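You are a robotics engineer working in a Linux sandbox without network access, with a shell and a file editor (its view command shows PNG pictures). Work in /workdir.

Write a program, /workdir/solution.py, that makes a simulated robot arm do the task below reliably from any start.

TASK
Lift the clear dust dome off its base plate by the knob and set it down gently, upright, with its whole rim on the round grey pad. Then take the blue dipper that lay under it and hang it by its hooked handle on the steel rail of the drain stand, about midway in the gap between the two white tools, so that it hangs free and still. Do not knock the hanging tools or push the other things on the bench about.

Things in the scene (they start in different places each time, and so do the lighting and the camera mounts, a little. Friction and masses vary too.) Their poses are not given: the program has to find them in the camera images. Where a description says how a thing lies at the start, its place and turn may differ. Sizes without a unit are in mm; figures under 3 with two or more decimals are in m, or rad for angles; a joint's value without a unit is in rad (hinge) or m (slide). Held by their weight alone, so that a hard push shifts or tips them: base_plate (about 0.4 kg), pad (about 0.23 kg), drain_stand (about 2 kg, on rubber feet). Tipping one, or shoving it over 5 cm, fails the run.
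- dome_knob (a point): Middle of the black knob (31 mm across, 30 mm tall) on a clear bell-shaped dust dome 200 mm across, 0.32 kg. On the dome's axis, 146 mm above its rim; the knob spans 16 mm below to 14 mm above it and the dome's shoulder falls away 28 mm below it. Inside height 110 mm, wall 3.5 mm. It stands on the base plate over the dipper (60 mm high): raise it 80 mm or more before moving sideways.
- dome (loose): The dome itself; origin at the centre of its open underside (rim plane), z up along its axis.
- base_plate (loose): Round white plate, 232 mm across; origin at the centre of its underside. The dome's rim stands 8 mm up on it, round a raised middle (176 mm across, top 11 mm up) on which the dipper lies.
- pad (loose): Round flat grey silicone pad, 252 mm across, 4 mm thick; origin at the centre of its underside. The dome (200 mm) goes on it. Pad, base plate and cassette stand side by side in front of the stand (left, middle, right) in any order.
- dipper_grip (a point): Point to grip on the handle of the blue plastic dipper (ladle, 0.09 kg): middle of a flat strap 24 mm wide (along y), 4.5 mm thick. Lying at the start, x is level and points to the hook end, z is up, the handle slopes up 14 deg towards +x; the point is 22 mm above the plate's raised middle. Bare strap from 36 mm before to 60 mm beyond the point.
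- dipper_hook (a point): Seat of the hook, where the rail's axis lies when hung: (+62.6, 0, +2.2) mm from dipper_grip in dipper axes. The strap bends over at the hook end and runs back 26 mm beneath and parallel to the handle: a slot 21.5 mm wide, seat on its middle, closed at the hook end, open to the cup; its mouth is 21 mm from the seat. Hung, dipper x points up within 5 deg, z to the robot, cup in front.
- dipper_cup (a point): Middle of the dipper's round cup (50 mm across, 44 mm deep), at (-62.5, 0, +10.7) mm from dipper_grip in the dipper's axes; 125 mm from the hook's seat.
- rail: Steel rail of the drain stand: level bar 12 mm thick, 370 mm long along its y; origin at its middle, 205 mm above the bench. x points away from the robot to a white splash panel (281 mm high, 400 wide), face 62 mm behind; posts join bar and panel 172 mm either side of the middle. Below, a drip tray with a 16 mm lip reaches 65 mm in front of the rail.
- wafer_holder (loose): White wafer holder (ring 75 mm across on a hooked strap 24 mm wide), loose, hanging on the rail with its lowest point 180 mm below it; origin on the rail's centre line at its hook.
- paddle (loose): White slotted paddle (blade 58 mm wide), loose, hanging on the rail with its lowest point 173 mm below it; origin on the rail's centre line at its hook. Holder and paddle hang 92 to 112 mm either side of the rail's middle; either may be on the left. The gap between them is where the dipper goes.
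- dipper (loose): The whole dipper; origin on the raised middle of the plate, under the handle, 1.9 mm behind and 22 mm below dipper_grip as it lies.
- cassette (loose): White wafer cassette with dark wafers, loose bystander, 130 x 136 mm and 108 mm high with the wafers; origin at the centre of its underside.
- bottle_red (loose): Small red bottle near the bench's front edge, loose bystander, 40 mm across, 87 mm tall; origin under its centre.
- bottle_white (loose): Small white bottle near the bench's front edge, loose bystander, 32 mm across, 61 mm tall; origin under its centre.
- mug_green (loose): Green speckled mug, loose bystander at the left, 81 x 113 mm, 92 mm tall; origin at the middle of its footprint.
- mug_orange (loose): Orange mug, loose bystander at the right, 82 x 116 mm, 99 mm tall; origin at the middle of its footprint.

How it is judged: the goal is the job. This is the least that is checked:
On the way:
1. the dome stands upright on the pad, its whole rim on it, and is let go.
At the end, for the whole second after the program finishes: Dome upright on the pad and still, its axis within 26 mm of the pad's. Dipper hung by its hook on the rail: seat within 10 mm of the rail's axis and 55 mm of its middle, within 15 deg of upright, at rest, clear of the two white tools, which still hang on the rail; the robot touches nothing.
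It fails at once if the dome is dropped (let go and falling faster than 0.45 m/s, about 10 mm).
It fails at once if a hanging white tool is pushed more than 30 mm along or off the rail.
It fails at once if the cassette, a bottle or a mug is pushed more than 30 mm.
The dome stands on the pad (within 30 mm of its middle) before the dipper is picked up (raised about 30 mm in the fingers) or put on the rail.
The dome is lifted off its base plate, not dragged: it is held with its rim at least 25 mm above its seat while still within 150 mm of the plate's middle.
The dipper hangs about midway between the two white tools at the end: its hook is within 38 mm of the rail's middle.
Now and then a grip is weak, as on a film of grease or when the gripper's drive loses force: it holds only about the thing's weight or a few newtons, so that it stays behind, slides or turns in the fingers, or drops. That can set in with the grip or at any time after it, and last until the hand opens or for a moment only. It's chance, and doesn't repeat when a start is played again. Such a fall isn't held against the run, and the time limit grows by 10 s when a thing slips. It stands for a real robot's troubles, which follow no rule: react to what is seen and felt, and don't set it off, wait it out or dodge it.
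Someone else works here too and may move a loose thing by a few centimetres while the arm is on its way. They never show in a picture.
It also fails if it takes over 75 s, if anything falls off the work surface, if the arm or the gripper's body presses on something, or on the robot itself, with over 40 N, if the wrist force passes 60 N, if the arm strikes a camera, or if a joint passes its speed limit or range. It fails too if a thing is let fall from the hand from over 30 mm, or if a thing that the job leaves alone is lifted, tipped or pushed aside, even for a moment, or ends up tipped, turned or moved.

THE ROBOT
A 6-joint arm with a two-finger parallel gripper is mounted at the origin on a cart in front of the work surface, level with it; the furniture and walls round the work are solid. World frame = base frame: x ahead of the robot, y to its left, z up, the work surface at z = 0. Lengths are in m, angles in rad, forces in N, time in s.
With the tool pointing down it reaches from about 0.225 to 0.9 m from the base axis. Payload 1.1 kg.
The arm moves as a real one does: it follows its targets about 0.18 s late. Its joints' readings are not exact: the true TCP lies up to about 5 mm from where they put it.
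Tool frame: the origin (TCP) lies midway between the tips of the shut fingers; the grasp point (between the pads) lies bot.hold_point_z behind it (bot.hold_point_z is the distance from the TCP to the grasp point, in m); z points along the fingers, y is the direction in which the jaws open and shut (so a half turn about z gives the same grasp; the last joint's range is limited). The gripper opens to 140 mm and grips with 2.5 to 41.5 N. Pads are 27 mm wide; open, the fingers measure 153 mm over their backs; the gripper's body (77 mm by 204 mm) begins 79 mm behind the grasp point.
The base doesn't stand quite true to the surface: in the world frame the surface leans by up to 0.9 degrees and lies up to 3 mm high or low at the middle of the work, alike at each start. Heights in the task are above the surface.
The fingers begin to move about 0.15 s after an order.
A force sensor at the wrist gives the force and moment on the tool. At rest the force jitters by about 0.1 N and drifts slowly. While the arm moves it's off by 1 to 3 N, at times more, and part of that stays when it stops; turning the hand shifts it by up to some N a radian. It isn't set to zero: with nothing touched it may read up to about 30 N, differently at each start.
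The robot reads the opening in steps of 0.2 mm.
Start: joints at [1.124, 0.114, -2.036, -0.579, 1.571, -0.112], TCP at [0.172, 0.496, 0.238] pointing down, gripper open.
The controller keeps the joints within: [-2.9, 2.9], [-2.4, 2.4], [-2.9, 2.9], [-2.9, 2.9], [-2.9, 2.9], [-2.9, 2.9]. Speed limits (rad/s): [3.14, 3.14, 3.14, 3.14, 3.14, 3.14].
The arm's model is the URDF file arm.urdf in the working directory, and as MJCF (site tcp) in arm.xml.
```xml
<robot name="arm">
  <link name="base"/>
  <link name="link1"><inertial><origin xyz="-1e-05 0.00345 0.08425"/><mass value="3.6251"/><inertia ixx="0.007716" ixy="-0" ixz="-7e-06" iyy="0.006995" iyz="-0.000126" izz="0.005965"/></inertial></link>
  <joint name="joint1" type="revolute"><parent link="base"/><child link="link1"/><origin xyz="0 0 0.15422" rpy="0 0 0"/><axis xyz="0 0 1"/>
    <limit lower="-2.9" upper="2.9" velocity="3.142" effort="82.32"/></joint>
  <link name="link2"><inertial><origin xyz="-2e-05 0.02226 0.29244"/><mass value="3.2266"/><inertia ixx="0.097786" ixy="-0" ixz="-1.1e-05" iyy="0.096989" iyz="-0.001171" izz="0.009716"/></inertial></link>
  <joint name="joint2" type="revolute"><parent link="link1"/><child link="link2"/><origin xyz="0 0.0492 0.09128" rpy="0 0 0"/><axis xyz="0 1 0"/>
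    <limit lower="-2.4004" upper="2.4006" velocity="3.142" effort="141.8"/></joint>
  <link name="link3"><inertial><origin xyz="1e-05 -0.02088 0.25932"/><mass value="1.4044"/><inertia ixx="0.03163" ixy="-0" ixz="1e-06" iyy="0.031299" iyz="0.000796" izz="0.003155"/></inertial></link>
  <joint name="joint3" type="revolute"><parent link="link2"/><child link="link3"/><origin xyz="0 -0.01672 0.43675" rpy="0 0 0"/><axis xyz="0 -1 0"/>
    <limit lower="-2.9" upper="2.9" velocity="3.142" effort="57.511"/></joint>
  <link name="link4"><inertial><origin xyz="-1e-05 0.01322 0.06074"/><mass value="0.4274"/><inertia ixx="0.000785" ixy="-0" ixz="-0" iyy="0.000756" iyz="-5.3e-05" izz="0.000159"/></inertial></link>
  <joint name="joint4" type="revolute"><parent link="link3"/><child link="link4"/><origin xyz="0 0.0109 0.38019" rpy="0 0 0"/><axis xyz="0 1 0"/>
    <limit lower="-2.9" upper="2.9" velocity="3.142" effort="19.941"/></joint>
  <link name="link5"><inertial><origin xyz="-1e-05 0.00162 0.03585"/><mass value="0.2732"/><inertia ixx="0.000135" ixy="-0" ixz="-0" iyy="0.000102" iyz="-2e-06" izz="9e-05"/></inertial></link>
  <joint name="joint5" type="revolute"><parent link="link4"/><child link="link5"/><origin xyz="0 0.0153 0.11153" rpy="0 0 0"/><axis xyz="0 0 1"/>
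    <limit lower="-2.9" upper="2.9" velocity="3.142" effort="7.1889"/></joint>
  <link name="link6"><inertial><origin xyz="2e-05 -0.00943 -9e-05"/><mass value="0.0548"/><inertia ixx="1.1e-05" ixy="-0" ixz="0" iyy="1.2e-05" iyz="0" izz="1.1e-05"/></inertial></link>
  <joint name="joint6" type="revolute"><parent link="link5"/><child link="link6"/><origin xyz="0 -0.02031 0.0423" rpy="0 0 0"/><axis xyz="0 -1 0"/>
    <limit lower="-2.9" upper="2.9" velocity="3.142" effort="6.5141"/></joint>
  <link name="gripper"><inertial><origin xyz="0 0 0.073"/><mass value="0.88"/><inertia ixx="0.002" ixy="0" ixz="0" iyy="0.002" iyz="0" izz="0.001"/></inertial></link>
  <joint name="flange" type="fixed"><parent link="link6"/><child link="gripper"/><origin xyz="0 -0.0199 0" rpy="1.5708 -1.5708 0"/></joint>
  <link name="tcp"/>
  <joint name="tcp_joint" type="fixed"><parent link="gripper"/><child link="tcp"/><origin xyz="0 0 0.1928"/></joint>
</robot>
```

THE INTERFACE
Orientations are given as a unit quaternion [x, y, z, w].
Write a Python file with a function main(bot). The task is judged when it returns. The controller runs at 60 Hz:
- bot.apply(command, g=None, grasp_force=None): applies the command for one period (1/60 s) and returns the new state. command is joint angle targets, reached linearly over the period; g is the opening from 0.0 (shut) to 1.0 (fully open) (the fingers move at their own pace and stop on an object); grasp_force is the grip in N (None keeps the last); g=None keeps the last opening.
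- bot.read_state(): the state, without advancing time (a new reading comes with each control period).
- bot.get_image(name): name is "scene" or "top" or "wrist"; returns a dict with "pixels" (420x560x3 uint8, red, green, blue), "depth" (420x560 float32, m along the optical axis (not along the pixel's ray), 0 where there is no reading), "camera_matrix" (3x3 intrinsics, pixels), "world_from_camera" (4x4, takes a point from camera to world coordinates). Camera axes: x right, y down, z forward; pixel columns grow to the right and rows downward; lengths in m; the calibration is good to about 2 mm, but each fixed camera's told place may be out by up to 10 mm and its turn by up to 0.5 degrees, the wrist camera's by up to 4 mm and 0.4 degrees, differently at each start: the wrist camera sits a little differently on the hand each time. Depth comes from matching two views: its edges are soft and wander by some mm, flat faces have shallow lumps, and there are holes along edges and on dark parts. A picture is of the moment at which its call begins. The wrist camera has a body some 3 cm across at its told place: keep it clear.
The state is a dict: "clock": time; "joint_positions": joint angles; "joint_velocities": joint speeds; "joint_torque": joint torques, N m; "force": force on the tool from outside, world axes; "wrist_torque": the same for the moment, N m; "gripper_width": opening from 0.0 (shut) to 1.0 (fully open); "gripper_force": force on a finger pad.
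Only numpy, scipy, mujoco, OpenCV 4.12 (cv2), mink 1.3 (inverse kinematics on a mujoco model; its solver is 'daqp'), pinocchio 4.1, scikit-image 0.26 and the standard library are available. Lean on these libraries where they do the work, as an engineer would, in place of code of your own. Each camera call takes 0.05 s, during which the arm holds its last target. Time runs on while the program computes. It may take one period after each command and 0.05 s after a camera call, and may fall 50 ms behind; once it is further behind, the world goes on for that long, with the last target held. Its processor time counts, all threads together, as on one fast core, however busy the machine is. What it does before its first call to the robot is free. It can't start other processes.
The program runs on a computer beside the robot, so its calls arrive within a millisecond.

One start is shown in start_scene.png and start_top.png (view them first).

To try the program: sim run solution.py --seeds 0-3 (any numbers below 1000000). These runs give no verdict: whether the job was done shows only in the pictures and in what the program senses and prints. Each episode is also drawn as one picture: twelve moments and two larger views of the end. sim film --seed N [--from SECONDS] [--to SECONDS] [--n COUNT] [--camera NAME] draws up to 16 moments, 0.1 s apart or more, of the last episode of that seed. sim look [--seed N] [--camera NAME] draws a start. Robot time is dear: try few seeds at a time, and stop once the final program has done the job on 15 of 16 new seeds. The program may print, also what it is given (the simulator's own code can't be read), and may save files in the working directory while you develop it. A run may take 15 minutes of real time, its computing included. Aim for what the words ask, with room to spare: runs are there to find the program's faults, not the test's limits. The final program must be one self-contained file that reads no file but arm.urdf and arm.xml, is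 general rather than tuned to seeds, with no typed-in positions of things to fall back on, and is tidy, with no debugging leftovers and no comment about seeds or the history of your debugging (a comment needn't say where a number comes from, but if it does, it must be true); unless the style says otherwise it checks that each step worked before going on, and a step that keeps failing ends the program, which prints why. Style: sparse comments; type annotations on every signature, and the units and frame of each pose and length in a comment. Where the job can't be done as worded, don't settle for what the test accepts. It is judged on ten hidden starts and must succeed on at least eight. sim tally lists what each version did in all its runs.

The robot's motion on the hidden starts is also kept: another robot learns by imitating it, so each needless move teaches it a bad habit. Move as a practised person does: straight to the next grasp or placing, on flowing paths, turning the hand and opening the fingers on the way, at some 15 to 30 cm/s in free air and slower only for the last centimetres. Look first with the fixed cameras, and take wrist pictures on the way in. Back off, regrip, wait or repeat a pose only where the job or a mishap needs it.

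View /workdir/start_scene.png

View /workdir/start_top.png

```bash
cd /workdir; ls -la; cat arm.xml; sim --help; nproc; python -V
```

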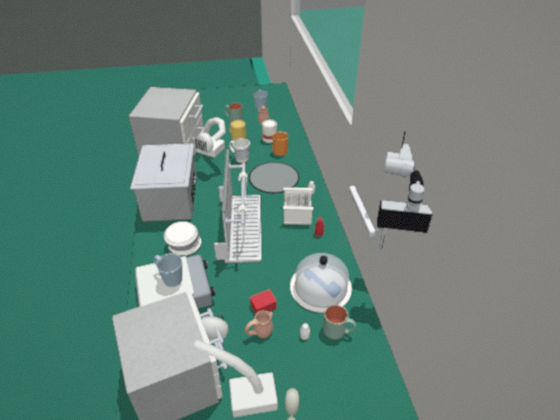

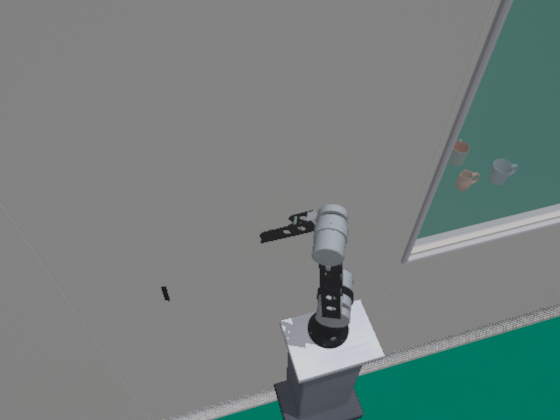

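```text
total 620
drwxr-xr-x  3 agent agent   4096 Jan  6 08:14 .
drwxr-xr-x 23 root  root    4096 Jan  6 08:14 ..
-rw-r--r--  1 agent agent   3032 Jan  1  1970 arm.urdf
-rw-r--r--  1 agent agent   2071 Jan  1  1970 arm.xml
drwxr-xr-x  2 agent agent   4096 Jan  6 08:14 pics
-rw-r--r--  1 agent agent 356460 Jan  1  1970 start_scene.png
-rw-r--r--  1 agent agent 250210 Jan  1  1970 start_top.png
<mujoco model="arm">
  <compiler angle="radian" eulerseq="XYZ"/>
  <worldbody>
    <body name="link1" pos="0 0 0.15422" euler="0 0 0">
      <joint name="joint1" axis="0 0 1" range="-2.9 2.9" armature="1.65"/>
      <inertial pos="-1e-05 0.00345 0.08425" mass="3.6251" fullinertia="0.007716 0.006995 0.005965 -0 -7e-06 -0.000126"/>
      <body name="link2" pos="0 0.0492 0.09128" euler="0 0 0">
        <joint name="joint2" axis="0 1 0" range="-2.4004 2.4006" armature="4.02"/>
        <inertial pos="-2e-05 0.02226 0.29244" mass="3.2266" fullinertia="0.097786 0.096989 0.009716 -0 -1.1e-05 -0.001171"/>
        <body name="link3" pos="0 -0.01672 0.43675" euler="0 0 0">
          <joint name="joint3" axis="0 -1 0" range="-2.9 2.9" armature="0.883"/>
          <inertial pos="1e-05 -0.02088 0.25932" mass="1.4044" fullinertia="0.03163 0.031299 0.003155 -0 1e-06 0.000796"/>
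          <body name="link4" pos="0 0.0109 0.38019" euler="0 0 0">
            <joint name="joint4" axis="0 1 0" range="-2.9 2.9" armature="0.167"/>
            <inertial pos="-1e-05 0.01322 0.06074" mass="0.4274" fullinertia="0.000785 0.000756 0.000159 -0 -0 -5.3e-05"/>
            <body name="link5" pos="0 0.0153 0.11153" euler="0 0 0">
              <joint name="joint5" axis="0 0 1" range="-2.9 2.9" armature="0.0232"/>
              <inertial pos="-1e-05 0.00162 0.03585" mass="0.2732" fullinertia="0.000135 0.000102 9e-05 -0 -0 -2e-06"/>
              <body name="link6" pos="0 -0.02031 0.0423" euler="0 0 0">
                <joint name="joint6" axis="0 -1 0" range="-2.9 2.9" armature="0.0136"/>
                <inertial pos="2e-05 -0.00943 -9e-05" mass="0.0548" fullinertia="1.1e-05 1.2e-05 1.1e-05 -0 0 0"/>
                <body name="gripper" pos="0 -0.0199 0" euler="1.5708 -1.5708 0">
                  <inertial pos="0 0 0.073" mass="0.88" diaginertia="0.002 0.002 0.001"/>
                  <site name="tcp" pos="0 0 0.1928"/>
                </body>
              </body>
            </body>
          </body>
        </body>
      </body>
    </body>
  </worldbody>
</mujoco>usage: sim [-h] {run,look,film,tally} ...

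positional arguments:
  {run,look,film,tally}

options:
  -h, --help            show this help message and exit
4
Python 3.13.15
```

```bash
cd /workdir; sim run --help; sim look --help; sim film --help; sim tally --help; ls pics
```

```bash
cd /workdir; mkdir -p dev; cat > dev/grab.py <<'E'
import numpy as np, pickle, time, os
def main(bot):
    s=bot.read_state(); print(s, bot.hold_point_z, [a for a in dir(bot) if not a.startswith('_')])
    d={n:bot.get_image(n) for n in ("scene","top","wrist")}
    for n in d: print(n, d[n]['camera_matrix'], d[n]['world_from_camera'])
    d['state']=s
    k=0
    while os.path.exists(f'dev/start{k}.pkl'): k+=1
    pickle.dump(d,open(f'dev/start{k}.pkl','wb'))
E
sim run dev/grab.py --seeds 0-3; ls dev pics
```

```text
usage: sim run [-h] [--seeds SEEDS] [--film] program

positional arguments:
  program

options:
  -h, --help     show this help message and exit
  --seeds SEEDS
  --film
usage: sim look [-h] [--seed SEED] [--camera CAMERA]

options:
  -h, --help       show this help message and exit
  --seed SEED
  --camera CAMERA
usage: sim film [-h] [--seed SEED] [--from START] [--to STOP] [--n N]
                [--camera CAMERA]

options:
  -h, --help       show this help message and exit
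  --seed SEED
  --from START
  --to STOP
  --n N
  --camera CAMERA
usage: sim tally [-h] [program]

positional arguments:
  program

options:
  -h, --help  show this help message and exit
```

```text
seed 0: ran (1.45 s)
  peaks (forces smoothed over 0.04 s; joint_speed as a share of its limit): {'wrist_N': 0.01, 'joint_speed': 0.0}
  printed:
    {'clock': 0.0, 'joint_positions': array([ 1.12398814,  0.11447436, -2.03697563, -0.57775925,  1.57079375,
           -0.11201019]), 'joint_velocities': array([ 8.95418072e-04, -3.80068059e-04, -1.28299610e-03, -4.38882931e-04,
           -1.31515473e-03, -8.52462853e-05]), 'joint_torque': array([ 1.40803449e-01, -1.28000905e+01,  1.02331819e+01, -2.15063606e+00,
            7.33743604e-03,  1.93187111e-03]), 'force': array([  7.48394093,  14.5562202 , -24.39264551]), 'wrist_torque': array([ 0.35627379, -0.44727609, -0.15641951]), 'gripper_force': 0.0, 'gripper_width': 0.9997493554855342} 0.0115 ['Unreachable', 'apply', 'get_image', 'hold_point_z', 'read_state']
    scene [[457.12549172   0.         282.25469519]
     [  0.         457.12549172 201.85047205]
     [  0.           0.           1.        ]] [[-0.97781904  0.15267524 -0.14338824  0.74301093]
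     [ 0.20806097  0.62927601 -0.74881395  1.4747043 ]
     [-0.02409457 -0.76203804 -0.64708383  1.36528631]
     [ 0.          0.          0.          1.        ]]
    top [[491.60735127   0.         279.05603541]
     [  0.         491.60735127 203.8599962 ]
     [  0.           0.           1.        ]] [[-0.29252474 -0.74329189  0.60161985 -0.68019249]
     [-0.95625423  0.22562036 -0.18620767  0.43434132]
     [ 0.00266897 -0.62977188 -0.77677555  1.67622957]
     [ 0.          0.          0.          1.        ]]
    wrist [[292.47192969   0.         278.62932172]
     [  0.         292.47192969 206.83381739]
     [  0.           0.           1.        ]] [[ 0.94408255 -0.31571201 -0.09504766  0.19535315]
     [-0.329706   -0.90525676 -0.26796297  0.57450869]
     [-0.00144341  0.28431695 -0.95872926  0.40924276]
     [ 0.          0.          0.          1.        ]]
seed 1: ran (1.45 s)
  peaks (forces smoothed over 0.04 s; joint_speed as a share of its limit): {'wrist_N': 0.01, 'joint_speed': 0.0}
  printed:
    {'clock': 0.0, 'joint_positions': array([ 1.12399282,  0.11447865, -2.03698216, -0.57776391,  1.57079508,
           -0.11199779]), 'joint_velocities': array([-0.00029193,  0.00045693, -0.00102975,  0.00020426,  0.00198887,
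            0.00141292]), 'joint_torque': array([ 1.41775372e-01, -1.28059677e+01,  1.02354001e+01, -2.14997046e+00,
            1.22901386e-02,  4.31281629e-03]), 'force': array([  2.2152052 , -13.75417471,  -6.28666309]), 'wrist_torque': array([-0.14312257,  0.05846472, -0.16173754]), 'gripper_force': 0.0, 'gripper_width': 0.9997493554855342} 0.0115 ['Unreachable', 'apply', 'get_image', 'hold_point_z', 'read_state']
    scene [[457.12549172   0.         282.25469519]
     [  0.         457.12549172 201.85047205]
     [  0.           0.           1.        ]] [[-0.98510895  0.12165211 -0.12149532  0.76092368]
     [ 0.17145472  0.64251935 -0.74684146  1.49425575]
     [-0.01279175 -0.75655116 -0.65380939  1.36427703]
     [ 0.          0.          0.          1.        ]]
    top [[491.60735127   0.         279.05603541]
     [  0.         491.60735127 203.8599962 ]
     [  0.           0.           1.        ]] [[-0.32117334 -0.73981392  0.59120474 -0.68528422]
     [-0.94683612  0.26316793 -0.18505133  0.42514803]
     [-0.01868258 -0.61920756 -0.78500507  1.66853206]
     [ 0.          0.          0.          1.        ]]
    wrist [[292.47192969   0.         278.62932172]
     [  0.         292.47192969 206.83381739]
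     [  0.           0.           1.        ]] [[ 0.94408255 -0.31571201 -0.09504766  0.19535054]
     [-0.329706   -0.90525676 -0.26796297  0.57450988]
     [-0.00144341  0.28431695 -0.95872926  0.40924222]
     [ 0.          0.          0.          1.        ]]
seed 2: ran (1.45 s)
  peaks (forces smoothed over 0.04 s; joint_speed as a share of its limit): {'wrist_N': 0.01, 'joint_speed': 0.0}
  printed:
    {'clock': 0.0, 'joint_positions': array([ 1.12399913,  0.11447881, -2.03697915, -0.57775969,  1.57078998,
           -0.11199403]), 'joint_velocities': array([-0.00050605, -0.00061508,  0.00152833,  0.00089522,  0.0011569 ,
           -0.00134777]), 'joint_torque': array([ 1.40819550e-01, -1.28099185e+01,  1.02330067e+01, -2.15072541e+00,
            7.74411936e-03, -3.08939085e-03]), 'force': array([ -0.55801641,  -5.34207354, -20.90045672]), 'wrist_torque': array([ 0.18120713,  0.28615704, -0.07634067]), 'gripper_force': 0.0, 'gripper_width': 0.9997493554855342} 0.0115 ['Unreachable', 'apply', 'get_image', 'hold_point_z', 'read_state']
    scene [[457.12549172   0.         282.25469519]
     [  0.         457.12549172 201.85047205]
     [  0.           0.           1.        ]] [[-0.98496513  0.11694588 -0.12715094  0.73701685]
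     [ 0.17267173  0.64384643 -0.74541683  1.47763481]
     [-0.00530775 -0.75616495 -0.65435953  1.36984626]
     [ 0.          0.          0.          1.        ]]
    top [[491.60735127   0.         279.05603541]
     [  0.         491.60735127 203.8599962 ]
     [  0.           0.           1.        ]] [[-0.31249305 -0.73744944  0.5987624  -0.69584887]
     [-0.94964572  0.2576746  -0.17826052  0.41576529]
     [-0.02282774 -0.62431732 -0.78083723  1.70177838]
     [ 0.          0.          0.          1.        ]]
    wrist [[292.47192969   0.         278.62932172]
     [  0.         292.47192969 206.83381739]
     [  0.           0.           1.        ]] [[ 0.94408255 -0.31571201 -0.09504766  0.19534949]
     [-0.329706   -0.90525676 -0.26796297  0.57450927]
     [-0.00144341  0.28431695 -0.95872926  0.40924284]
     [ 0.          0.          0.          1.        ]]
seed 3: ran (1.45 s)
  peaks (forces smoothed over 0.04 s; joint_speed as a share of its limit): {'wrist_N': 0.01, 'joint_speed': 0.0}
  printed:
    {'clock': 0.0, 'joint_positions': array([ 1.12399459,  0.11447797, -2.03698383, -0.57776022,  1.57080139,
           -0.11200026]), 'joint_velocities': array([-0.00078882,  0.00101214,  0.00062436,  0.00123701, -0.00022268,
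           -0.00094456]), 'joint_torque': array([ 1.37068323e-01, -1.28165561e+01,  1.02319970e+01, -2.14569712e+00,
            9.85909436e-03, -5.03638871e-04]), 'force': array([ 6.83331398, -0.09502657,  0.50620411]), 'wrist_torque': array([-0.00645724, -0.08801651, -0.04189256]), 'gripper_force': 0.0, 'gripper_width': 0.9997493554855342} 0.0115 ['Unreachable', 'apply', 'get_image', 'hold_point_z', 'read_state']
    scene [[457.12549172   0.         282.25469519]
     [  0.         457.12549172 201.85047205]
     [  0.           0.           1.        ]] [[-0.98588142  0.10556058 -0.12997995  0.74782396]
     [ 0.16740494  0.63834688 -0.75132473  1.49022187]
     [ 0.00366202 -0.76247638 -0.64700569  1.37449076]
     [ 0.          0.          0.          1.        ]]
    top [[491.60735127   0.         279.05603541]
     [  0.         491.60735127 203.8599962 ]
     [  0.           0.           1.        ]] [[-0.29705151 -0.74735361  0.59432565 -0.6810037 ]
     [-0.95485541  0.23471065 -0.18210453  0.41557857]
     [-0.00339808 -0.62158949 -0.78333579  1.69600445]
     [ 0.          0.          0.          1.        ]]
    wrist [[292.47192969   0.         278.62932172]
     [  0.         292.47192969 206.83381739]
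     [  0.           0.           1.        ]] [[ 0.94408255 -0.31571201 -0.09504766  0.19535249]
     [-0.329706   -0.90525676 -0.26796297  0.57450947]
     [-0.00144341  0.28431695 -0.95872926  0.40924226]
     [ 0.          0.          0.          1.        ]]
4 run
dev:
grab.py
start0.pkl
start1.pkl
start2.pkl
start3.pkl

pics:
```

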